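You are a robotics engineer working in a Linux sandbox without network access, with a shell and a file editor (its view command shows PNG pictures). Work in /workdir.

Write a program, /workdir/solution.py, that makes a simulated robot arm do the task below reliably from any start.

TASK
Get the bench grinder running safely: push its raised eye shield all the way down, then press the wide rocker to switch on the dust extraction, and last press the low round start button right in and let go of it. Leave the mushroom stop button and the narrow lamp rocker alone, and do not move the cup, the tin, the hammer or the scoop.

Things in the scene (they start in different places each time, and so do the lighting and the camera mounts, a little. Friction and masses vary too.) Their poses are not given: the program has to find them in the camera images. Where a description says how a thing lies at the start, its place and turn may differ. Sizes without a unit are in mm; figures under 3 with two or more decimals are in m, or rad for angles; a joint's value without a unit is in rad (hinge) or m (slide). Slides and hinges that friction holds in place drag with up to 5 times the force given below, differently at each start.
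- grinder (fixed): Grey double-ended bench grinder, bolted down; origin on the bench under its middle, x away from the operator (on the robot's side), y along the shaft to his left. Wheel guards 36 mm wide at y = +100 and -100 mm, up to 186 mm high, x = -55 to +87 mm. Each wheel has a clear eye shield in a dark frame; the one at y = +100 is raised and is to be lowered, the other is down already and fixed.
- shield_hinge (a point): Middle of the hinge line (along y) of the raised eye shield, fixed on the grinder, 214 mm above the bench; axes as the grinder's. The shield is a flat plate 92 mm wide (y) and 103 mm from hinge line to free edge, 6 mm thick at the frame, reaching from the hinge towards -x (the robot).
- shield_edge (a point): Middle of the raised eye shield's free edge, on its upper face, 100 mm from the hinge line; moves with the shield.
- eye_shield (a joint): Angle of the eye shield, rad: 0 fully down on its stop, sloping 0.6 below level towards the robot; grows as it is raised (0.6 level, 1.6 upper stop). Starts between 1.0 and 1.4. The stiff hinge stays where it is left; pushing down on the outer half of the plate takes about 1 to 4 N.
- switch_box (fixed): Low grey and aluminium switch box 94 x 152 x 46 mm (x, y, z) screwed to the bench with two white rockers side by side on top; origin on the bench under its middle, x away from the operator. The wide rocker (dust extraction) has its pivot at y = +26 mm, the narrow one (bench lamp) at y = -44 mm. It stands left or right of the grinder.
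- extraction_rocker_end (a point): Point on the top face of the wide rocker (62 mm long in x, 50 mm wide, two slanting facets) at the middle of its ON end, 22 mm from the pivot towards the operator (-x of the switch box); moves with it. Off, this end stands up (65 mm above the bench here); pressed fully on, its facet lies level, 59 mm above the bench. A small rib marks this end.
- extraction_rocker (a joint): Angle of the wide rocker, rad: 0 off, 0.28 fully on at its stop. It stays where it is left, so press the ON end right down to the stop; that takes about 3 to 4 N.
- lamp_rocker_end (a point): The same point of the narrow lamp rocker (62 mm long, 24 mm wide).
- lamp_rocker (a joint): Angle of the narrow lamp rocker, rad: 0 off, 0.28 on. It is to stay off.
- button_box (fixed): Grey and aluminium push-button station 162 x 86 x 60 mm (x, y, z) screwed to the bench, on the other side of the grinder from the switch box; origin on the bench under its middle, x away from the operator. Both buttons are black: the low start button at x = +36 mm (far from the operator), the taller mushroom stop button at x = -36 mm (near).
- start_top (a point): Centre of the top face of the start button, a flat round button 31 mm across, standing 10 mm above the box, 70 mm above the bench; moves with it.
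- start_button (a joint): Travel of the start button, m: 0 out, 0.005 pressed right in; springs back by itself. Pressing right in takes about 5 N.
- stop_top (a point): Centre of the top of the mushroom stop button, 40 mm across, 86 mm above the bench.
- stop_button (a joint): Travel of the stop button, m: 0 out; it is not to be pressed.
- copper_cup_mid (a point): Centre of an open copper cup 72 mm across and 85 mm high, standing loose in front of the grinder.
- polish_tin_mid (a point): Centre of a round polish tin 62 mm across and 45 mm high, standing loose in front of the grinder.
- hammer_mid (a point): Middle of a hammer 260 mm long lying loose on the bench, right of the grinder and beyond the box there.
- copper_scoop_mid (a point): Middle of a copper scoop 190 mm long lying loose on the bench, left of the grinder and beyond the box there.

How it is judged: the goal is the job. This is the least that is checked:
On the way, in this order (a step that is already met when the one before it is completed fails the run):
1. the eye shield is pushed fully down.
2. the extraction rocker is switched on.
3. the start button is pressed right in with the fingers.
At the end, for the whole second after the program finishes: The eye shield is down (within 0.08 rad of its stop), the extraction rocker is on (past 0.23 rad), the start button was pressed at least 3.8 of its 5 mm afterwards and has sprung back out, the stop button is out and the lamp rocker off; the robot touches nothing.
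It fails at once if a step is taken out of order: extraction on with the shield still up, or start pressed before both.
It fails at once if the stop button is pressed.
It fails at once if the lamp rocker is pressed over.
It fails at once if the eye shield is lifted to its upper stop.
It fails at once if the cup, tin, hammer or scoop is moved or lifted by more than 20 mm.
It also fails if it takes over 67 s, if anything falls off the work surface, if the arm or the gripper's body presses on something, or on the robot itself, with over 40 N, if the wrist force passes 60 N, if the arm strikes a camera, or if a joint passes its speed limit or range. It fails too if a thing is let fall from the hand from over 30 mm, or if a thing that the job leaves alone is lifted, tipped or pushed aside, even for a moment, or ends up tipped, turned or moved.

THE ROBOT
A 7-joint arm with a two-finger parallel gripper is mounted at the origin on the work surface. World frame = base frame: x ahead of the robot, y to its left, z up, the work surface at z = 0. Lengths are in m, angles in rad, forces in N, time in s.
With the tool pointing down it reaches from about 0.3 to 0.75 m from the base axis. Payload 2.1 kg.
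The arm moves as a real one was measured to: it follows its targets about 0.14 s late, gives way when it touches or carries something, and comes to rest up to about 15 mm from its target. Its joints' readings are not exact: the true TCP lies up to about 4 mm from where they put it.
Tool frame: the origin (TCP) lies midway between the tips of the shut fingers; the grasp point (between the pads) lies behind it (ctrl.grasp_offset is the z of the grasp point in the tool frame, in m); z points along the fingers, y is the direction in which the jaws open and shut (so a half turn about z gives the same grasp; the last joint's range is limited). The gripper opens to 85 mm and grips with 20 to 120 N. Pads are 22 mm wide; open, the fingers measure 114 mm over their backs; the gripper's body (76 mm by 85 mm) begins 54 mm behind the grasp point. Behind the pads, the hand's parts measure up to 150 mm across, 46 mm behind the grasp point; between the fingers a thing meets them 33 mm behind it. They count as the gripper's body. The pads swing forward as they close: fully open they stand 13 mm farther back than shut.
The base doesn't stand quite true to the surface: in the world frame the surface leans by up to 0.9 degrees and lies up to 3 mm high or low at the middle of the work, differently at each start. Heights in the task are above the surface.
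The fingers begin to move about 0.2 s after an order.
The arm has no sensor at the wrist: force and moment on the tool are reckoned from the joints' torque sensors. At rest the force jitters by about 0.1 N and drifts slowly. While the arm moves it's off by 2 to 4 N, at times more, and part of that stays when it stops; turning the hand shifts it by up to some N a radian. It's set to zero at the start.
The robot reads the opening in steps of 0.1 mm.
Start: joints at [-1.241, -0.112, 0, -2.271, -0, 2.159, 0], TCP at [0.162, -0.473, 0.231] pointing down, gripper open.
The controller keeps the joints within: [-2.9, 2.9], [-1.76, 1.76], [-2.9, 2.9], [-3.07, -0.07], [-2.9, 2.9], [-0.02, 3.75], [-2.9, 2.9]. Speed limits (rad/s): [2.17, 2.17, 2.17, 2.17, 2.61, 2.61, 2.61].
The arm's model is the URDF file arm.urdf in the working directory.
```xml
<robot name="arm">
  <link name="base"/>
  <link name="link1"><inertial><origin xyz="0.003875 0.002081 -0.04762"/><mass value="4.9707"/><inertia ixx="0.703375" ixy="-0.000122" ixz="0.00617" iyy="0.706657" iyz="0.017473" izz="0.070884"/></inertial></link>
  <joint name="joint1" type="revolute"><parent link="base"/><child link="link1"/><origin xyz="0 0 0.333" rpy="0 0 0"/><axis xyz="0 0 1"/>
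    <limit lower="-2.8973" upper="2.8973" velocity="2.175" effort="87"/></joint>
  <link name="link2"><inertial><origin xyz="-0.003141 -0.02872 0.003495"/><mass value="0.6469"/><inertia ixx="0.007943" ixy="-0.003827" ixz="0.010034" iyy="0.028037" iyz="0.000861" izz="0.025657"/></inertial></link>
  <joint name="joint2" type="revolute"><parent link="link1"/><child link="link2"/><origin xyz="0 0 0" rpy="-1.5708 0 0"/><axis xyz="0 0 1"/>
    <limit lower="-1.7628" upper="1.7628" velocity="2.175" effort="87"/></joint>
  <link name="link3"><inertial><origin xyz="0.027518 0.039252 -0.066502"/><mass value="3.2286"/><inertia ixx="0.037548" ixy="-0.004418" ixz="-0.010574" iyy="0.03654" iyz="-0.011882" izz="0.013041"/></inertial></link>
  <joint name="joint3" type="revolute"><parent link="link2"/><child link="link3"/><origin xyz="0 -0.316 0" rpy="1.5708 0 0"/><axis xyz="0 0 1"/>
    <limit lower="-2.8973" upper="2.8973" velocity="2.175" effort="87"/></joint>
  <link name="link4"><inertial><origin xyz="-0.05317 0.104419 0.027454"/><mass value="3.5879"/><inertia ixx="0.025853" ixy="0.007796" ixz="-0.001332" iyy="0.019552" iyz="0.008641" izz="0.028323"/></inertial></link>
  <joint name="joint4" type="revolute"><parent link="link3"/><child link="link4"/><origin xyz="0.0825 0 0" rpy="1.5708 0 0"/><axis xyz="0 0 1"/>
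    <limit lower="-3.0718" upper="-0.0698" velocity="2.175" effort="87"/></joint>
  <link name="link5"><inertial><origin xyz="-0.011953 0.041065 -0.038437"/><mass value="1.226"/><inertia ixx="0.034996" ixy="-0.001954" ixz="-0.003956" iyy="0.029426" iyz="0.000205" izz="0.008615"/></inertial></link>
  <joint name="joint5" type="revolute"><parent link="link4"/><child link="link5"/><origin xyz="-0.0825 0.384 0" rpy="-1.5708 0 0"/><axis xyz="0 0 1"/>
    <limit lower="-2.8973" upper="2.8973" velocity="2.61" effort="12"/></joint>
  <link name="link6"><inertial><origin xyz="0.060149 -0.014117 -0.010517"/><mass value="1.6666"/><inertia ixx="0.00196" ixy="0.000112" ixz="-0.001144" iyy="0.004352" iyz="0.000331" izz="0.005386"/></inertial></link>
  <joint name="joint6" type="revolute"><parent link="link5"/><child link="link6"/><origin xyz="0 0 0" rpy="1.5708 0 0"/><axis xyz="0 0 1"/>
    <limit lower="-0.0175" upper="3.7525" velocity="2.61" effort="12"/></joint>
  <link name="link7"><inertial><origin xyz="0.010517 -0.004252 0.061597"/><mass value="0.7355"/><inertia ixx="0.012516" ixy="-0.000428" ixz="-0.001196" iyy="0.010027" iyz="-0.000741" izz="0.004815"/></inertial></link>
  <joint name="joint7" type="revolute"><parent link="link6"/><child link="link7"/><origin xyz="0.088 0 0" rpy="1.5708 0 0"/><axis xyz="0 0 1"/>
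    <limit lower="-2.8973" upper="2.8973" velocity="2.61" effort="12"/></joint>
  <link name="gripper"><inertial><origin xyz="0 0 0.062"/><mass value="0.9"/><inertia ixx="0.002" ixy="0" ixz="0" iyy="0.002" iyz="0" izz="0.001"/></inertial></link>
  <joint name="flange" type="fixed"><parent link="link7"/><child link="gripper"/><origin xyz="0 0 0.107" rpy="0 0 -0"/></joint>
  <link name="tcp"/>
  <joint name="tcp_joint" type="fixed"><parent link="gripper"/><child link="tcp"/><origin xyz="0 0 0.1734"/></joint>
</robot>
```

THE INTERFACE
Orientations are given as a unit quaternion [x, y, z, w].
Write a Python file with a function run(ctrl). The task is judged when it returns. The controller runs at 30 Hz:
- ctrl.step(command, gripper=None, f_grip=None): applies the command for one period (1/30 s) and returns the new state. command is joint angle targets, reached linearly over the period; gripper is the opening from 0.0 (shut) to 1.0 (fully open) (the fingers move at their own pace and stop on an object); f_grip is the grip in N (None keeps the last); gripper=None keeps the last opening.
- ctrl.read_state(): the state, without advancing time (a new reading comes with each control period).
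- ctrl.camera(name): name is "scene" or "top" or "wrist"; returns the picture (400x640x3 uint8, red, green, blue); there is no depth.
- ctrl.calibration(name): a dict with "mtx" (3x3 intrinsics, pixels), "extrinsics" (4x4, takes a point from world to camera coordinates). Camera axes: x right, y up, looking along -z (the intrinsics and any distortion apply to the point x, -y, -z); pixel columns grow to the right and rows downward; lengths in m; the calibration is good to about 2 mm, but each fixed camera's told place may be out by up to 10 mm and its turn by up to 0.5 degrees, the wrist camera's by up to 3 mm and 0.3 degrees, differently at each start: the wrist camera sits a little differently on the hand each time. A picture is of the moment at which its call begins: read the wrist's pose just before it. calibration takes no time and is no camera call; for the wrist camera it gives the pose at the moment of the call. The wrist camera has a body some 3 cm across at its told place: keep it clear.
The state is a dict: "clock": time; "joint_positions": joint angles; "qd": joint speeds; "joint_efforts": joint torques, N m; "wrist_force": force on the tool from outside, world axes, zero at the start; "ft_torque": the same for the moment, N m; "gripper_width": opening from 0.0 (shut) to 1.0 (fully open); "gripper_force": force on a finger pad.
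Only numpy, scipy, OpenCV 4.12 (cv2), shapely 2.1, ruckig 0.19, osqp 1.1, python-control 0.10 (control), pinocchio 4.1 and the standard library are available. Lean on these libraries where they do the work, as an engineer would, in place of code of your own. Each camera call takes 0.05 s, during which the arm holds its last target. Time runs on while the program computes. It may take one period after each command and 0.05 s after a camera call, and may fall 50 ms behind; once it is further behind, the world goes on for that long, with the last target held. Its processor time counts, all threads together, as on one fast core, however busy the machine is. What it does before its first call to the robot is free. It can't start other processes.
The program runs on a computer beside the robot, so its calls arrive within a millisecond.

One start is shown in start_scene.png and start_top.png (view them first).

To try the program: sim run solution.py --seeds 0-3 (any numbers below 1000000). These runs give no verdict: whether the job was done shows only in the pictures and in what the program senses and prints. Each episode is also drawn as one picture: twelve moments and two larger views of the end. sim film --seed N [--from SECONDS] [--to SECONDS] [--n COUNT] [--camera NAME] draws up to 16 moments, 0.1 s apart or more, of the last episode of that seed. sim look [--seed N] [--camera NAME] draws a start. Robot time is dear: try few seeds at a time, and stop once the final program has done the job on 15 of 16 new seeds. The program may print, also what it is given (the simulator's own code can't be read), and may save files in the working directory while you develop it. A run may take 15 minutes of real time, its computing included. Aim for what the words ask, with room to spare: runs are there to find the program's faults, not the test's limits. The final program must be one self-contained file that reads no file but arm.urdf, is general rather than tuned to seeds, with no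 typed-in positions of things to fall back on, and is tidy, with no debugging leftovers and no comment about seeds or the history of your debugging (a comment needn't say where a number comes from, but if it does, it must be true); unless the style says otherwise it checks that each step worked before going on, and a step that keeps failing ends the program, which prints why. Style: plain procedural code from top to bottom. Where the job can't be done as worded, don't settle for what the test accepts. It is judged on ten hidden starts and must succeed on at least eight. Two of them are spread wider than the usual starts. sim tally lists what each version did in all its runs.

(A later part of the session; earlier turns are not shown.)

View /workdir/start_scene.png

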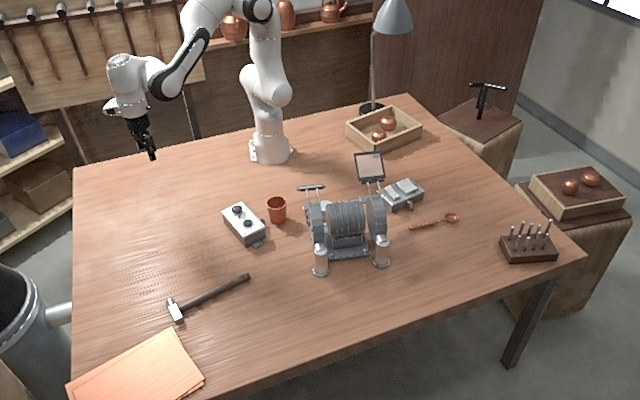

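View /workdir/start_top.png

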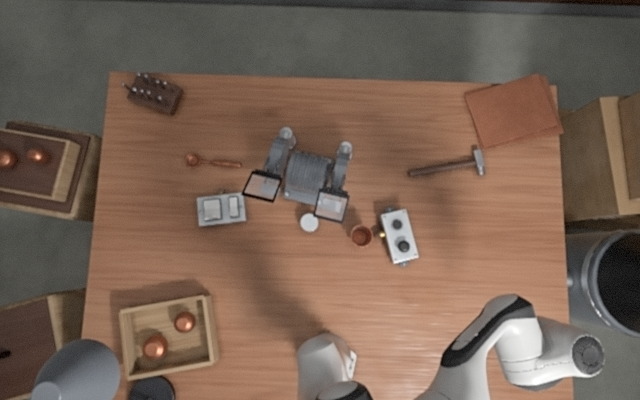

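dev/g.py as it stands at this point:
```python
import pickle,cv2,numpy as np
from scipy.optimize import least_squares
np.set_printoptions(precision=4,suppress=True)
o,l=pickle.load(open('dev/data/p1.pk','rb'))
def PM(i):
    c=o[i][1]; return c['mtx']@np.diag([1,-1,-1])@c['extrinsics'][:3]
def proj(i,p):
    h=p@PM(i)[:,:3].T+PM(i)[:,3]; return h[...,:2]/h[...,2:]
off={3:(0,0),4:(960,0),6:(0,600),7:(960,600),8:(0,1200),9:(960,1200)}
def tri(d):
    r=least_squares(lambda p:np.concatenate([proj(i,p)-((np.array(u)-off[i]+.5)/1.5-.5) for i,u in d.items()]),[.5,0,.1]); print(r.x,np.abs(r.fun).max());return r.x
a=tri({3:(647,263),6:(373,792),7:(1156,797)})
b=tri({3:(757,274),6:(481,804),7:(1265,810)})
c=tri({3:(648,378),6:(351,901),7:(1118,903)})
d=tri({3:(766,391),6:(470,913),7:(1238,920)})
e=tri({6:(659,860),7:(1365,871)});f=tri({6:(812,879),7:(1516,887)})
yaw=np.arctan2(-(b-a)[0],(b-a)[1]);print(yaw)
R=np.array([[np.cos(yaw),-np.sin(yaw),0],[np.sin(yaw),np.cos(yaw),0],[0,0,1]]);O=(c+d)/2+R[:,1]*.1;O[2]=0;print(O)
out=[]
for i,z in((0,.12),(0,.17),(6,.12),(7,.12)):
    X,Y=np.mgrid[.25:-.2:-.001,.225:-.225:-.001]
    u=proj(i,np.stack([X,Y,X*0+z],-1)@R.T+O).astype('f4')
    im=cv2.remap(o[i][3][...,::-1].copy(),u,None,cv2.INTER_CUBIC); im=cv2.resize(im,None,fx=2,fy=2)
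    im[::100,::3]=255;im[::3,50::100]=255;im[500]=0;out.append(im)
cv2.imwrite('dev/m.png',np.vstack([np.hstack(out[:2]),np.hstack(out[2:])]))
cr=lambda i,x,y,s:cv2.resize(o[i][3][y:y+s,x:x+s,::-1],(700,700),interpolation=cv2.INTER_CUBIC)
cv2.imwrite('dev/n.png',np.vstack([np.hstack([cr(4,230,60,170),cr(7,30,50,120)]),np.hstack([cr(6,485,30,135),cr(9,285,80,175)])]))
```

```bash
cd /workdir; cat > solution.py <<'E'
"""Start the bench grinder: eye shield down, dust extraction on, start button pressed.

The top camera finds the grinder and the two boxes roughly, the wrist camera finds them
exactly, and the shut fingers do the pushing under force supervision.

A thing's pose is (x, y, z, yaw, joint angle), with z the height of the bench under it.
A thing's outline is a set of probes: points on its edges, each with the direction in which
the picture should get brighter. Fitting finds the pose at which most probes see that.
"""
from collections import deque
from types import SimpleNamespace

import cv2
import numpy as np
import pinocchio as pin
from scipy.optimize import differential_evolution
from scipy.spatial.distance import cdist

DT = 1 / 30
LAG_STEPS = 5            # periods by which the arm trails its targets
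TRIM_GAIN = 2.0          # 1/s, integral action on the tool's pose error
TRAVEL_Z = 0.36          # TCP height that clears the raised shield
CROSS_Z = 0.28           # TCP height that clears the grinder with both shields down
VIEW_REACH = 0.68        # farthest the TCP goes from the base axis to take a picture
FORCE_LIMIT = 42.0
TRIES = 3
UP = np.array([0.0, 0.0, 1.0])
TIP_HALF = 0.011         # half the width of the pads

HINGE = np.array([-0.045, 0.100, 0.214])
SHIELD_SLOPE = 0.6
SHIELD_PUSH_RADIUS = 0.077
ROCKER_PIVOT = np.array([0.0, 0.026, 0.049])
ROCKER_THROW = 0.28
ROCKER_ON_END = np.array([-0.024, 0.026, 0.059])
START_PRESSED = np.array([0.036, 0.0, 0.065])

ROBOT = pin.buildModelFromUrdf("arm.urdf")
ROBOT_DATA = ROBOT.createData()
TCP = ROBOT.getFrameId("tcp")


class StepFailed(Exception):
    """A step of the job could not be done."""


# ---------------------------------------------------------------- geometry

def rotation(axis, angle):
    return pin.utils.rotate(axis, float(angle))


def to_world(pose, points):
    return np.asarray(points) @ rotation("z", pose[3]).T + pose[:3]


def to_local(pose, points):
    return (points - pose[:3]) @ rotation("z", pose[3])


def edge(start, end, inward, count):
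    """Probes along a straight edge, as an array [probe, (point, direction), xyz]."""
    points = np.linspace(start, end, 2 * count + 1)[1::2]
    return np.stack([points, np.broadcast_to(inward, points.shape)], axis=1)


def rectangle(x0, x1, y0, y1, z, count):
    """Probes round a bright level rectangle; the last `count` lie on the side at x1."""
    return np.concatenate([edge((x0, y0, z), (x1, y0, z), (0, 1, 0), count),
                           edge((x0, y1, z), (x1, y1, z), (0, -1, 0), count),
                           edge((x0, y0, z), (x0, y1, z), (1, 0, 0), count),
                           edge((x1, y0, z), (x1, y1, z), (-1, 0, 0), count)])


def dark_disc(centre, radius, count):
    turn = np.linspace(0, 2 * np.pi, count, endpoint=False)
    outward = np.c_[np.cos(turn), np.sin(turn), np.zeros(count)]
    return np.stack([centre + radius * outward, outward], axis=1)


def placed(probes, pitch, origin):
    probes = probes @ rotation("y", pitch).T
    probes[:, 0] += origin
    return probes


def outline(fixed, moving=np.empty((0, 2, 3)), pivot=np.zeros(3), sense=1):
    """The `moving` probes turn by sense * joint angle about the y axis through `pivot`."""
    probes = np.concatenate([moving] + fixed)
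    return SimpleNamespace(probes=probes, pivot=pivot,
                           turns=sense * (np.arange(len(probes)) < len(moving)))


def grinder_outline():
    """The grey body from above: motor, front of the foot, wheel guards with their ducts."""
    parts = [edge((0.060, -0.06, 0.12), (0.060, 0.06, 0.12), (-1, 0, 0), 10),
             edge((-0.075, -0.05, 0.02), (-0.075, 0.05, 0.02), (1, 0, 0), 6)]
    for side in (-1, 1):
        outer, inner = side * 0.122, side * 0.078
        parts += [edge((-0.02, outer, 0.13), (0.12, outer, 0.10), (0, -side, 0), 10),
                  edge((0.07, inner, 0.10), (0.12, inner, 0.10), (0, side, 0), 4),
                  edge((0.13, inner, 0.10), (0.13, outer, 0.10), (-1, 0, 0), 3)]
    return outline(parts)


def shields_outline():
    """Both panes inside their dark frames."""
    pane = rectangle(-0.096, -0.021, -0.039, 0.039, 0.002, 10)
    return outline([placed(pane, -SHIELD_SLOPE, HINGE * (1, -1, 1))],
                   placed(pane, -SHIELD_SLOPE, HINGE), HINGE)


def rocker_probes(y, width):
    """The two facets of a rocker that is off."""
    pivot = np.array([0, y, ROCKER_PIVOT[2]])
    facet = rectangle(-0.031, 0, -width / 2, width / 2, ROCKER_ON_END[2] - pivot[2], 5)[:-5]
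    return np.concatenate([placed(facet, ROCKER_THROW, pivot),
                           placed(facet * (-1, 1, 1), 0, pivot)])


def switch_box_outline():
    return outline([rectangle(-0.047, 0.047, -0.076, 0.076, 0.046, 12),
                    rocker_probes(-0.044, 0.024)],
                   rocker_probes(ROCKER_PIVOT[1], 0.050), ROCKER_PIVOT, -1)


def button_box_outline():
    return outline([rectangle(-0.081, 0.081, -0.043, 0.043, 0.060, 12),
                    dark_disc((0.036, 0, 0.068), 0.0155, 16),
                    dark_disc((-0.036, 0, 0.080), 0.020, 16)])


# ---------------------------------------------------------------- vision

def take_view(ctrl, name):
    """A picture as two feature images, with its projection matrix."""
    calibration = ctrl.calibration(name)
    rgb = np.log(ctrl.camera(name).astype(np.float32) + 10)
    warmth = rgb[..., 0] - rgb[..., 2]
    wood = np.median(warmth[100:300, 160:480])
    return SimpleNamespace(
        matrix=calibration["mtx"] @ np.diag([1, -1, -1]) @ calibration["extrinsics"][:3],
        blue=rgb[..., 2].copy(), grey=np.clip(1.2 - 1.5 * warmth / wood, 0, 1))


def sample(image, matrix, points):
    """Image values at world points [rows, columns, xyz]."""
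    pixels = (points @ matrix[:, :3].T + matrix[:, 3]).astype(np.float32)
    return cv2.remap(image, pixels[..., :2] / pixels[..., 2:], None, cv2.INTER_LINEAR,
                     borderMode=cv2.BORDER_REPLICATE)


def match(shape, poses, images, gap):
    """Mean contrast (-1 to 1) across the outline's edges, `gap` to each side, for each pose."""
    points, brighter = shape.probes[:, 0] - shape.pivot, shape.probes[:, 1]
    x, y, z = np.concatenate([points + gap * brighter, points - gap * brighter]).T
    swung = (x + 1j * z) * np.exp(-1j * poses[:, 4:] * np.tile(shape.turns, 2))
    plan = (swung.real + shape.pivot[0] + 1j * (y + shape.pivot[1])) * np.exp(1j * poses[:, 3:4])
    world = np.stack([plan.real, plan.imag, swung.imag + shape.pivot[2]], -1) + poses[:, None, :3]
    scores = []
    for image, matrix in images:
        bright, dark = np.split(sample(image, matrix, world), 2, axis=1)
        scores.append(np.tanh(1.5 * (bright - dark)).mean(axis=1))
    return np.mean(scores, axis=0)


def blurred(views, feature, sigma):
    return [(cv2.GaussianBlur(getattr(view, feature), (0, 0), sigma), view.matrix)
            for view in views]


def fit(shape, images, guess, span, gap):
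    """The best pose within guess +- span, and its match."""
    result = differential_evolution(
        lambda poses: -match(shape, poses.T, images, gap), np.c_[guess - span, guess + span],
        popsize=16, maxiter=60, tol=1e-3, recombination=0.9, polish=False, vectorized=True,
        updating="deferred", seed=np.random.default_rng(0))
    return result.x, -result.fun


def search_bench(view, name, shape, feature, gap, allowed=lambda places: True):
    """Rough pose of a thing, trying every grey place within reach in the top picture."""
    grid = np.mgrid[0.22:0.85:0.008, -0.62:0.62:0.008]
    points = np.stack([*grid, np.full_like(grid[0], 0.06)], -1)
    places = points[(sample(view.grey, view.matrix, points) > 0.5) & allowed(points)][:, :2]
    if not len(places):
        raise StepFailed(f"the {name} is not in the top picture")
    images = blurred([view], feature, 1.0)
    leaders = []
    for yaw in np.linspace(-1.0, 1.0, 17):
        poses = np.c_[places, np.tile([0, yaw, 0], (len(places), 1))]
        leaders.append(poses[match(shape, poses, images, gap).argmax()])
    best = leaders[match(shape, np.array(leaders), images, gap).argmax()]
    pose, score = fit(shape, images, best, np.array([0.012, 0.012, 0, 0.15, 0]), gap)
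    print(f"{name}: roughly at {pose[:2].round(3)}, yaw {pose[3]:.2f}, match {score:.2f}")
    if score < 0.15:
        raise StepFailed(f"nothing in the top picture looks like the {name}")
    return pose


def survey(view):
    """Rough poses of the grinder, the switch box and the button box."""
    grinder = search_bench(view, "grinder", grinder_outline(), "grey", 0.010)

    def off_grinder(places):
        local = to_local(grinder, places)
        return (np.abs(local[..., 1]) > 0.16) | (local[..., 0] < -0.16)

    buttons = search_bench(view, "button box", button_box_outline(), "blue", 0.007, off_grinder)

    def other_side(places):
        opposite = (places[..., 1] - grinder[1]) * (buttons[1] - grinder[1]) < 0
        return off_grinder(places) & opposite

    switches = search_bench(view, "switch box", switch_box_outline(), "blue", 0.006, other_side)
    return grinder, switches, buttons


def refine(views, name, shape, guess, joint_span=0.0):
    """Exact pose of a thing from wrist pictures."""
    span = np.array([0.035, 0.035, 0.012, 0.14, joint_span])
    images = blurred(views, "blue", 2.5)
    pose, _ = fit(shape, images, guess, span, 0.005)
    span = np.array([0.006, 0.006, 0.008, 0.04, min(joint_span, 0.12)])
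    pose, score = fit(shape, blurred(views, "blue", 0.8), pose, span, 0.0015)
    print(f"{name}: at {pose[:3].round(4)}, yaw {pose[3]:.3f}, joint {pose[4]:.3f}, "
          f"match {score:.2f}")
    if score < 0.25:
        raise StepFailed(f"the wrist camera cannot make out the {name}")
    return pose


# ---------------------------------------------------------------- arm

def tool_pose(joints):
    pin.framesForwardKinematics(ROBOT, ROBOT_DATA, joints)
    frame = ROBOT_DATA.oMf[TCP]
    return frame.translation.copy(), frame.rotation.copy()


def solve_joints(position, orientation, joints):
    """Inverse kinematics from a nearby solution, with joint 3 held at zero."""
    for _ in range(20):
        at, facing = tool_pose(joints)
        error = np.r_[position - at, pin.log3(orientation @ facing.T), -joints[2]]
        if np.abs(error).max() < 1e-5:
            if np.all((joints > ROBOT.lowerPositionLimit + 0.05)
                      & (joints < ROBOT.upperPositionLimit - 0.05)):
                return joints
            break
        jacobian = pin.computeFrameJacobian(ROBOT, ROBOT_DATA, joints, TCP,
                                            pin.LOCAL_WORLD_ALIGNED)
        joints = joints + np.linalg.solve(np.vstack([jacobian, np.eye(7)[2]]), error)
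    raise StepFailed(f"{position.round(3)} is out of reach")


def connect(ctrl):
    """The arm's running state. At yaw 0 the camera is on the -x side of the fingers."""
    joints = np.array(ctrl.read_state()["joint_positions"])
    position, facing = tool_pose(joints)
    return SimpleNamespace(
        ctrl=ctrl, joints=joints, position=position, goal=position, trim=np.zeros(6),
        yaw=np.arctan2(facing[1, 0], facing[0, 0]), force=np.zeros(3),
        history=deque([(position, facing)], maxlen=LAG_STEPS))


def servo(arm, goal, yaw, soft_axis=np.zeros(3)):
    """One period towards a tool-down pose, trimming out the error except along `soft_axis`."""
    orientation = rotation("z", yaw) @ rotation("x", np.pi)
    joints = solve_joints(goal + arm.trim[:3], pin.exp3(arm.trim[3:]) @ orientation, arm.joints)
    most = 0.75 * ROBOT.velocityLimit * DT
    arm.joints = arm.joints + np.clip(joints - arm.joints, -most, most)
    state = arm.ctrl.step(arm.joints, gripper=0.0, f_grip=60.0)
    arm.goal, arm.yaw = goal, yaw
    arm.history.append((goal, orientation))
    arm.position, facing = tool_pose(np.array(state["joint_positions"]))
    arm.force = np.array(state["wrist_force"])
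    due_position, due_facing = arm.history[0]
    error = np.r_[due_position - arm.position, pin.log3(due_facing @ facing.T)]
    error[:3] -= soft_axis * (soft_axis @ error[:3])
    limit = np.repeat([0.025, 0.08], 3)
    arm.trim = np.clip(arm.trim + TRIM_GAIN * DT * error, -limit, limit)


def move(arm, goal, yaw, speed=0.3, soft_axis=np.zeros(3)):
    """A smooth straight move at the given mean speed."""
    start, start_yaw = arm.goal, arm.yaw
    seconds = 0.35 + max(np.linalg.norm(goal - start) / speed, abs(yaw - start_yaw) / 1.0)
    for u in np.linspace(0, 1, int(seconds / DT) + 1)[1:]:
        share = u ** 3 * (10 - 15 * u + 6 * u ** 2)
        servo(arm, start + share * (goal - start), start_yaw + share * (yaw - start_yaw),
              soft_axis)
        if not soft_axis.any() and np.linalg.norm(arm.force) > 20:
            raise StepFailed(f"the hand ran into something at {arm.position.round(3)}")


def hold(arm, seconds, soft_axis=np.zeros(3)):
    for _ in range(round(seconds / DT)):
        servo(arm, arm.goal, arm.yaw, soft_axis)


def settle(arm):
    """Give the trim up to 1.5 s to bring the TCP on to its goal."""
    for _ in range(6):
        hold(arm, 0.25)
        if np.linalg.norm(arm.goal - arm.position) < 0.0015:
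            break


def rise(arm, height):
    if arm.goal[2] < height - 0.005:
        move(arm, np.r_[arm.goal[:2], height], arm.yaw)


def look_from(arm, goal, yaw):
    goal = np.r_[goal[:2] * min(1.0, VIEW_REACH / np.linalg.norm(goal[:2])), goal[2]]
    move(arm, goal, yaw)
    hold(arm, 0.3)
    return take_view(arm.ctrl, "wrist")


def roomiest_yaw(grinder, box, target):
    """Hand yaw over `target`: the box's own, or turned as far as it takes to clear the grinder."""
    plan = np.mgrid[-0.133:-0.035:0.005, -0.146:0.147:0.004].reshape(2, -1).T
    guards = np.mgrid[-0.055:0.135:0.005, -0.124:0.125:0.004].reshape(2, -1).T
    obstacle = to_world(grinder, np.pad(np.vstack([plan, guards]), ((0, 0), (0, 1))))[:, :2]
    # Knuckles and camera seen from above, as circles round the TCP.
    centres = np.array([[0, 0.050, 0], [0, -0.050, 0], [-0.077, 0, 0]])
    radii = np.array([0.025, 0.025, 0.030])
    turns = np.linspace(-1.6, 1.6, 33)
    room = np.array([(cdist((target + centres @ rotation("z", box[3] + turn).T)[:, :2],
                            obstacle).min(axis=1) - radii).min() for turn in turns])
    best = np.argmax(np.minimum(room, 0.030) - 0.002 * np.abs(turns))
    print(f"hand turned {turns[best]:.1f} from the box, {room[best] * 1000:.0f} mm from the grinder")
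    return box[3] + turns[best]


def press_down(arm, bottom, yaw, force):
    """Press with `force` where `bottom` is the end of the travel, then let go.

    Returns where the fingertips came to rest, relative to `bottom`, and the force they held.
    """
    above = bottom + 0.028 * UP
    move(arm, above, yaw, speed=0.2)
    settle(arm)
    unloaded = arm.force[2]
    while (arm.force[2] - unloaded < force and np.linalg.norm(arm.force) < FORCE_LIMIT
           and arm.position[2] > bottom[2] - 0.010 and arm.goal[2] > bottom[2] - 0.070):
        servo(arm, arm.goal - 0.018 * DT * UP, yaw, UP)
        if arm.position[2] > bottom[2] + 0.016:
            unloaded += 0.2 * (arm.force[2] - unloaded)
    hold(arm, 0.4, UP)
    miss, held = arm.position - bottom, arm.force[2] - unloaded
    move(arm, above, yaw, speed=0.06, soft_axis=UP)
    print(f"pressed with {held:.1f} N, fingertips {(miss * 1000).round(1)} mm from the aim")
    return miss, held


# ---------------------------------------------------------------- the job

def shield_contact(grinder, angle):
    """TCP position with the fingertips resting on the shield, and the shield's upward normal."""
    pitch = angle - SHIELD_SLOPE
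    plate = rotation("y", pitch)
    corner = TIP_HALF * np.sign(pitch)      # the flat tips touch with their uphill edge
    local = HINGE + plate @ (-SHIELD_PUSH_RADIUS - corner, 0, 0.002) + (corner, 0, 0)
    return to_world(grinder, local), rotation("z", grinder[3]) @ plate @ UP


def sweep_shield(arm, grinder):
    """Follow the shield's arc down until its stop pushes back, then lift off."""
    yaw, angle = grinder[3], grinder[4] + 0.2
    start, normal = shield_contact(grinder, angle)
    move(arm, start + 0.025 * UP, yaw)
    move(arm, start, yaw)
    settle(arm)
    angles = np.arange(-0.2, angle, 0.005)
    arc = np.array([shield_contact(grinder, a)[0] for a in angles])
    unloaded, reached, push = arm.force, angle, 0.0
    while (push < 24 and np.linalg.norm(arm.force) < FORCE_LIMIT
           and reached > -0.18 and angle > -0.8):
        angle -= (0.45 if reached > 0.2 else 0.3) * DT
        reached = angles[np.linalg.norm(arc - arm.position, axis=1).argmin()]
        # Once the hand is held up, its goal runs on along the normal and not round the arc.
        on_arc = max(angle, reached - 0.06)
        point, normal = shield_contact(grinder, on_arc)
        servo(arm, point - SHIELD_PUSH_RADIUS * (on_arc - angle) * normal, yaw, normal)
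        push = (arm.force - unloaded) @ normal
    hold(arm, 0.2, normal)
    print(f"shield pushed to {reached:.3f} rad with {push:.1f} N")
    move(arm, shield_contact(grinder, reached)[0] + 0.02 * normal, yaw, 0.08, normal)


def lower_shield(arm, grinder):
    """Returns the grinder's exact pose."""
    shape = shields_outline()
    spots = [to_world(grinder, (HINGE[0] + 0.01, y, TRAVEL_Z)) for y in (-0.04, 0.06)]
    rise(arm, TRAVEL_Z)
    views = [look_from(arm, spot, grinder[3]) for spot in spots]
    grinder = refine(views, "eye shields", shape, np.r_[grinder[:4], 1.2], 0.35)
    for _ in range(TRIES):
        sweep_shield(arm, grinder)
        rise(arm, CROSS_Z)
        view = look_from(arm, to_world(grinder, (HINGE[0] - 0.02, 0.02, TRAVEL_Z)), grinder[3])
        grinder[4] = refine([view], "eye shields", shape, np.r_[grinder[:4], 0.6], 0.9)[4]
        if grinder[4] < 0.05:
            return grinder
    raise StepFailed(f"the eye shield stays {grinder[4]:.2f} rad above its stop")


def inspect_box(arm, name, shape, box, grinder, target):
    """Come down over a box's `target`. Returns the box's exact pose and the hand's yaw."""
    rise(arm, CROSS_Z)
    views = [look_from(arm, to_world(box, (0.03, 0, CROSS_Z)), box[3])]
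    box = refine(views, name, shape, box)
    point = to_world(box, target)
    yaw = roomiest_yaw(grinder, box, point)
    move(arm, np.r_[point[:2], CROSS_Z], yaw)
    views.append(look_from(arm, point + 0.11 * UP, yaw))
    return refine(views, name, shape, box), yaw


def switch_on_extraction(arm, box, grinder):
    shape = switch_box_outline()
    box, yaw = inspect_box(arm, "switch box", shape, box, grinder, ROCKER_ON_END)
    outward = np.sign(to_local(grinder, box[:3])[1])
    for _ in range(TRIES):
        point = to_world(box, ROCKER_ON_END)
        press_down(arm, point, yaw, 25.0)
        rise(arm, point[2] + 0.09)
        # The rocker's tilt shows from the side.
        view = look_from(arm, to_world(box, (0.0, outward * 0.14, 0.15)), yaw)
        angle = refine([view], "switch box", shape, np.r_[box[:4], 0.16], 0.24)[4]
        if angle > 0.23:
            return
        move(arm, point + 0.09 * UP, yaw)
    raise StepFailed(f"the extraction rocker stays at {angle:.2f} rad")


def press_start(arm, box, grinder):
    for _ in range(TRIES):
        box, yaw = inspect_box(arm, "button box", button_box_outline(), box, grinder,
                               START_PRESSED)
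        miss, held = press_down(arm, to_world(box, START_PRESSED), yaw, 18.0)
        if held > 12 and np.linalg.norm(miss[:2]) < 0.008 and abs(miss[2]) < 0.007:
            return
    raise StepFailed("the fingers did not bottom out on the start button")


def run(ctrl):
    cv2.setNumThreads(1)
    arm = connect(ctrl)
    try:
        grinder, switches, buttons = survey(take_view(ctrl, "top"))
        grinder = lower_shield(arm, grinder)
        switch_on_extraction(arm, switches, grinder)
        press_start(arm, buttons, grinder)
        print("done: shield down, extraction on, start pressed")
    except StepFailed as failure:
        print(f"giving up: {failure}")
    move(arm, np.r_[arm.goal[:2], min(arm.position[2] + 0.06, TRAVEL_Z)], arm.yaw, soft_axis=UP)
    hold(arm, 0.3)
E
cat > dev/t.py <<'E'
import sys,pickle,cv2,numpy as np,time,io,contextlib
sys.path.insert(0,'.');import solution as S
class C:
    def __init__(s,c,i):s.c,s.i=c,i
    def calibration(s,n):return s.c
    def camera(s,n):return s.i
def draw(im,v,shape,pose,k=1):
    P=shape.probes[:,0].copy()
    for i in range(len(P)): P[i]=S.rotation('y',shape.turns[i]*pose[4])@(P[i]-shape.pivot)+shape.pivot
    h=S.to_world(pose,P)@v.matrix[:,:3].T+v.matrix[:,3]
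    for u in h[:,:2]/h[:,2:]: cv2.circle(im,tuple(int(x) for x in ((u+.5)*k-.5)*16),16,(0,255,0),-1,cv2.LINE_AA,4)
if __name__=='__main__':
    o,l=pickle.load(open('dev/data/p1.pk','rb'))
    out=[]
    for s in range(int(sys.argv[1]),int(sys.argv[1])+48):
        im=cv2.imread(f'pics/look_{s}.png');v=S.take_view(C(o[0][1],im[...,::-1]),'top');t=time.process_time()
        b=io.StringIO()
        with contextlib.redirect_stdout(b): r=S.survey(v)
        print(s,b.getvalue().replace('\n',' | ').replace('roughly at',''),round(time.process_time()-t,1))
        for sh,p in zip((S.grinder_outline(),S.switch_box_outline(),S.button_box_outline()),r):draw(im,v,sh,p)
        out.append(im[80:290,170:510])
    cv2.imwrite('dev/m.png',np.vstack([np.hstack(out[i:i+6]) for i in range(0,48,6)]))
    V=[S.take_view(C(x[1],x[3]),'') for x in o];g,sw,bu=S.survey(V[0]);g[4]=1.2;out=[]
    for ids,sh,p,j in(((6,7),S.shields_outline(),g,.35),((3,4),S.switch_box_outline(),sw,0),((6,),S.switch_box_outline(),sw,.3),((8,),S.button_box_outline(),bu,0)):
        t=time.process_time();p=S.refine([V[i] for i in ids],'x',sh,p,j);print(time.process_time()-t)
        for i in ids:
            im=cv2.resize(o[i][3][...,::-1],None,fx=1.5,fy=1.5);draw(im,V[i],sh,p,1.5);out.append(im[:420])
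    cv2.imwrite('dev/n.png',np.vstack([np.hstack(out[i:i+2]) for i in range(0,6,2)]))
E
OMP_NUM_THREADS=1 python dev/t.py 1
```

View /workdir/dev/m.png

View /workdir/dev/n.png

```text
1 grinder:  [ 0.658 -0.065], yaw 0.24, match 0.77 | button box:  [0.46  0.188], yaw -0.01, match 0.66 | switch box:  [ 0.46  -0.446], yaw -0.11, match 0.52 |  0.4
2 grinder:  [ 0.619 -0.016], yaw -0.11, match 0.85 | button box:  [0.436 0.315], yaw -0.19, match 0.70 | switch box:  [ 0.454 -0.292], yaw -0.28, match 0.54 |  0.3
3 grinder:  [ 0.677 -0.113], yaw 0.19, match 0.74 | button box:  [0.453 0.2  ], yaw 0.12, match 0.70 | switch box:  [ 0.578 -0.424], yaw -0.17, match 0.48 |  0.3
4 grinder:  [ 0.683 -0.085], yaw -0.16, match 0.83 | button box:  [0.456 0.193], yaw 0.02, match 0.73 | switch box:  [ 0.504 -0.395], yaw -0.22, match 0.47 |  0.3
5 grinder:  [0.663 0.173], yaw 0.14, match 0.77 | button box:  [ 0.493 -0.187], yaw 0.04, match 0.76 | switch box:  [0.35  0.351], yaw -0.10, match 0.51 |  0.3
6 grinder:  [ 0.63  -0.055], yaw 0.18, match 0.78 | button box:  [ 0.53  -0.399], yaw 0.50, match 0.67 | switch box:  [0.409 0.24 ], yaw 0.09, match 0.53 |  0.3
7 grinder:  [0.66  0.128], yaw 0.08, match 0.77 | button box:  [0.382 0.345], yaw 0.06, match 0.71 | switch box:  [ 0.58  -0.268], yaw 0.50, match 0.44 |  0.3
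8 grinder:  [0.616 0.141], yaw 0.53, match 0.79 | button box:  [ 0.555 -0.271], yaw 0.18, match 0.82 | switch box:  [0.398 0.31 ], yaw 0.28, match 0.49 |  0.3
9 grinder:  [0.621 0.005], yaw 0.33, match 0.81 | button box:  [ 0.409 -0.31 ], yaw -0.19, match 0.77 | switch box:  [0.363 0.329], yaw 0.50, match 0.54 |  0.3
10 grinder:  [ 0.718 -0.047], yaw -0.14, match 0.82 | button box:  [0.483 0.254], yaw -0.11, match 0.70 | switch box:  [ 0.487 -0.28 ], yaw 0.29, match 0.46 |  0.3
11 grinder:  [ 0.548 -0.062], yaw -0.30, match 0.84 | button box:  [ 0.419 -0.349], yaw -0.06, match 0.74 | switch box:  [0.386 0.279], yaw -0.37, match 0.50 |  0.3
12 grinder:  [0.554 0.081], yaw -0.19, match 0.79 | button box:  [0.377 0.306], yaw 0.02, match 0.73 | switch box:  [ 0.418 -0.248], yaw -0.33, match 0.45 |  0.3
13 grinder:  [0.689 0.105], yaw -0.03, match 0.78 | button box:  [0.401 0.362], yaw 0.36, match 0.70 | switch box:  [ 0.538 -0.224], yaw -0.29, match 0.42 |  0.3
14 grinder:  [ 0.676 -0.028], yaw 0.27, match 0.73 | button box:  [ 0.465 -0.312], yaw -0.31, match 0.81 | switch box:  [0.451 0.292], yaw 0.23, match 0.55 |  0.3
15 grinder:  [0.654 0.005], yaw -0.31, match 0.82 | button box:  [ 0.423 -0.284], yaw 0.19, match 0.77 | switch box:  [0.474 0.249], yaw -0.20, match 0.51 |  0.3
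16 grinder:  [ 0.692 -0.141], yaw 0.17, match 0.74 | button box:  [0.458 0.094], yaw 0.35, match 0.76 | switch box:  [ 0.517 -0.451], yaw 0.48, match 0.51 |  0.3
17 grinder:  [ 0.71  -0.128], yaw -0.02, match 0.64 | button box:  [ 0.513 -0.429], yaw 0.08, match 0.69 | switch box:  [0.456 0.211], yaw 0.11, match 0.47 |  0.3
18 grinder:  [0.733 0.048], yaw -0.41, match 0.75 | button box:  [ 0.494 -0.287], yaw 0.02, match 0.83 | switch box:  [0.637 0.335], yaw -0.09, match 0.48 |  0.3
19 grinder:  [ 0.653 -0.065], yaw -0.40, match 0.84 | button box:  [ 0.404 -0.35 ], yaw -0.22, match 0.76 | switch box:  [0.5   0.229], yaw -0.14, match 0.47 |  0.3
20 grinder:  [0.705 0.066], yaw -0.15, match 0.78 | button box:  [ 0.513 -0.213], yaw -0.32, match 0.71 | switch box:  [0.566 0.358], yaw 0.25, match 0.50 |  0.3
21 grinder:  [ 0.639 -0.06 ], yaw -0.57, match 0.80 | button box:  [ 0.371 -0.287], yaw -0.21, match 0.70 | switch box:  [0.56  0.318], yaw -0.66, match 0.46 |  0.3
22 grinder:  [0.602 0.006], yaw 0.39, match 0.69 | button box:  [ 0.462 -0.308], yaw -0.09, match 0.68 | switch box:  [0.319 0.325], yaw 0.55, match 0.54 |  0.3
23 grinder:  [ 0.635 -0.085], yaw -0.36, match 0.83 | button box:  [0.497 0.251], yaw -0.28, match 0.80 | switch box:  [ 0.401 -0.37 ], yaw -0.39, match 0.49 |  0.3
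24 grinder:  [ 0.691 -0.14 ], yaw -0.35, match 0.82 | button box:  [0.646 0.219], yaw -0.42, match 0.76 | switch box:  [ 0.456 -0.336], yaw -0.69, match 0.44 |  0.3
25 grinder:  [ 0.714 -0.044], yaw -0.06, match 0.82 | button box:  [0.517 0.291], yaw 0.32, match 0.63 | switch box:  [ 0.522 -0.304], yaw 0.22, match 0.45 |  0.3
26 grinder:  [ 0.689 -0.073], yaw -0.06, match 0.82 | button box:  [ 0.456 -0.321], yaw -0.32, match 0.80 | switch box:  [0.599 0.293], yaw -0.45, match 0.49 |  0.3
27 grinder:  [0.689 0.057], yaw 0.32, match 0.82 | button box:  [0.403 0.314], yaw 0.15, match 0.70 | switch box:  [ 0.578 -0.252], yaw 0.16, match 0.44 |  0.3
28 grinder:  [ 0.677 -0.053], yaw -0.58, match 0.78 | button box:  [0.503 0.249], yaw -0.06, match 0.79 | switch box:  [ 0.365 -0.301], yaw 0.04, match 0.49 |  0.3
29 grinder:  [0.72  0.086], yaw 0.09, match 0.77 | button box:  [0.481 0.297], yaw 0.31, match 0.76 | switch box:  [ 0.606 -0.286], yaw 0.13, match 0.45 |  0.3
30 grinder:  [ 0.607 -0.108], yaw -0.07, match 0.79 | button box:  [ 0.393 -0.366], yaw -0.04, match 0.78 | switch box:  [0.52  0.256], yaw -0.45, match 0.53 |  0.3
31 grinder:  [ 0.701 -0.035], yaw -0.18, match 0.80 | button box:  [0.555 0.313], yaw 0.21, match 0.73 | switch box:  [ 0.478 -0.26 ], yaw -0.43, match 0.53 |  0.2
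32 grinder:  [0.673 0.122], yaw 0.51, match 0.78 | button box:  [ 0.541 -0.212], yaw 0.58, match 0.78 | switch box:  [0.378 0.328], yaw 0.50, match 0.45 |  0.3
33 grinder:  [ 0.747 -0.003], yaw 0.04, match 0.72 | button box:  [0.525 0.254], yaw -0.21, match 0.74 | switch box:  [ 0.582 -0.35 ], yaw 0.18, match 0.45 |  0.3
34 grinder:  [0.638 0.149], yaw 0.14, match 0.83 | button box:  [ 0.527 -0.172], yaw 0.23, match 0.74 | switch box:  [0.473 0.41 ], yaw 0.41, match 0.45 |  0.2
35 grinder:  [ 0.722 -0.043], yaw -0.04, match 0.72 | button box:  [ 0.503 -0.256], yaw -0.57, match 0.68 | switch box:  [0.591 0.28 ], yaw 0.04, match 0.44 |  0.2
36 grinder:  [ 0.653 -0.092], yaw -0.20, match 0.78 | button box:  [0.569 0.252], yaw -0.25, match 0.71 | switch box:  [ 0.419 -0.368], yaw 0.12, match 0.50 |  0.2
37 grinder:  [ 0.684 -0.126], yaw 0.29, match 0.64 | button box:  [0.425 0.138], yaw 0.28, match 0.75 | switch box:  [ 0.489 -0.5  ], yaw -0.24, match 0.49 |  0.3
38 grinder:  [0.683 0.035], yaw 0.00, match 0.81 | button box:  [ 0.475 -0.228], yaw -0.40, match 0.73 | switch box:  [0.552 0.337], yaw -0.06, match 0.50 |  0.2
39 grinder:  [0.661 0.132], yaw 0.08, match 0.82 | button box:  [ 0.571 -0.184], yaw 0.30, match 0.82 | switch box:  [0.428 0.408], yaw -0.04, match 0.50 |  0.3
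40 grinder:  [ 0.671 -0.088], yaw -0.47, match 0.80 | button box:  [ 0.405 -0.344], yaw -0.56, match 0.73 | switch box:  [0.556 0.256], yaw -0.36, match 0.48 |  0.2
41 grinder:  [0.67  0.109], yaw 0.60, match 0.72 | button box:  [ 0.571 -0.287], yaw 0.69, match 0.71 | switch box:  [0.378 0.274], yaw 0.49, match 0.46 |  0.2
42 grinder:  [ 0.68  -0.097], yaw -0.08, match 0.76 | button box:  [0.508 0.305], yaw 0.14, match 0.68 | switch box:  [ 0.377 -0.332], yaw 0.02, match 0.46 |  0.2
43 grinder:  [ 0.594 -0.117], yaw 0.13, match 0.67 | button box:  [0.419 0.244], yaw 0.23, match 0.76 | switch box:  [ 0.358 -0.35 ], yaw -0.27, match 0.46 |  0.3
44 grinder:  [0.636 0.012], yaw 0.21, match 0.81 | button box:  [0.467 0.381], yaw -0.11, match 0.69 | switch box:  [ 0.488 -0.244], yaw -0.18, match 0.46 |  0.2
45 grinder:  [ 0.629 -0.046], yaw 0.07, match 0.78 | button box:  [ 0.393 -0.316], yaw 0.16, match 0.70 | switch box:  [0.47 0.3 ], yaw -0.03, match 0.52 |  0.3
46 grinder:  [ 0.733 -0.09 ], yaw -0.17, match 0.79 | button box:  [0.626 0.267], yaw -0.23, match 0.76 | switch box:  [ 0.458 -0.259], yaw -0.03, match 0.48 |  0.3
47 grinder:  [0.715 0.046], yaw -0.11, match 0.75 | button box:  [0.514 0.276], yaw 0.35, match 0.77 | switch box:  [ 0.545 -0.351], yaw 0.39, match 0.46 |  0.3
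48 grinder:  [ 0.647 -0.127], yaw 0.03, match 0.72 | button box:  [ 0.455 -0.443], yaw -0.43, match 0.70 | switch box:  [0.517 0.219], yaw -0.08, match 0.52 |  0.3
grinder: roughly at [ 0.619 -0.016], yaw -0.11, match 0.85
button box: roughly at [0.436 0.315], yaw -0.19, match 0.70
switch box: roughly at [ 0.454 -0.292], yaw -0.28, match 0.54
x: at [ 0.6094 -0.0142 -0.0015], yaw -0.127, joint 1.255, match 0.55
0.08356032000000013
x: at [ 0.4464 -0.2886 -0.0046], yaw -0.277, joint 0.000, match 0.48
0.054026843000000824
x: at [ 0.4452 -0.2852 -0.0019], yaw -0.272, joint 0.164, match 0.38
0.05119226899999951
x: at [0.4221 0.3148 0.0008], yaw -0.194, joint 0.000, match 0.47
0.029660546000000565
```

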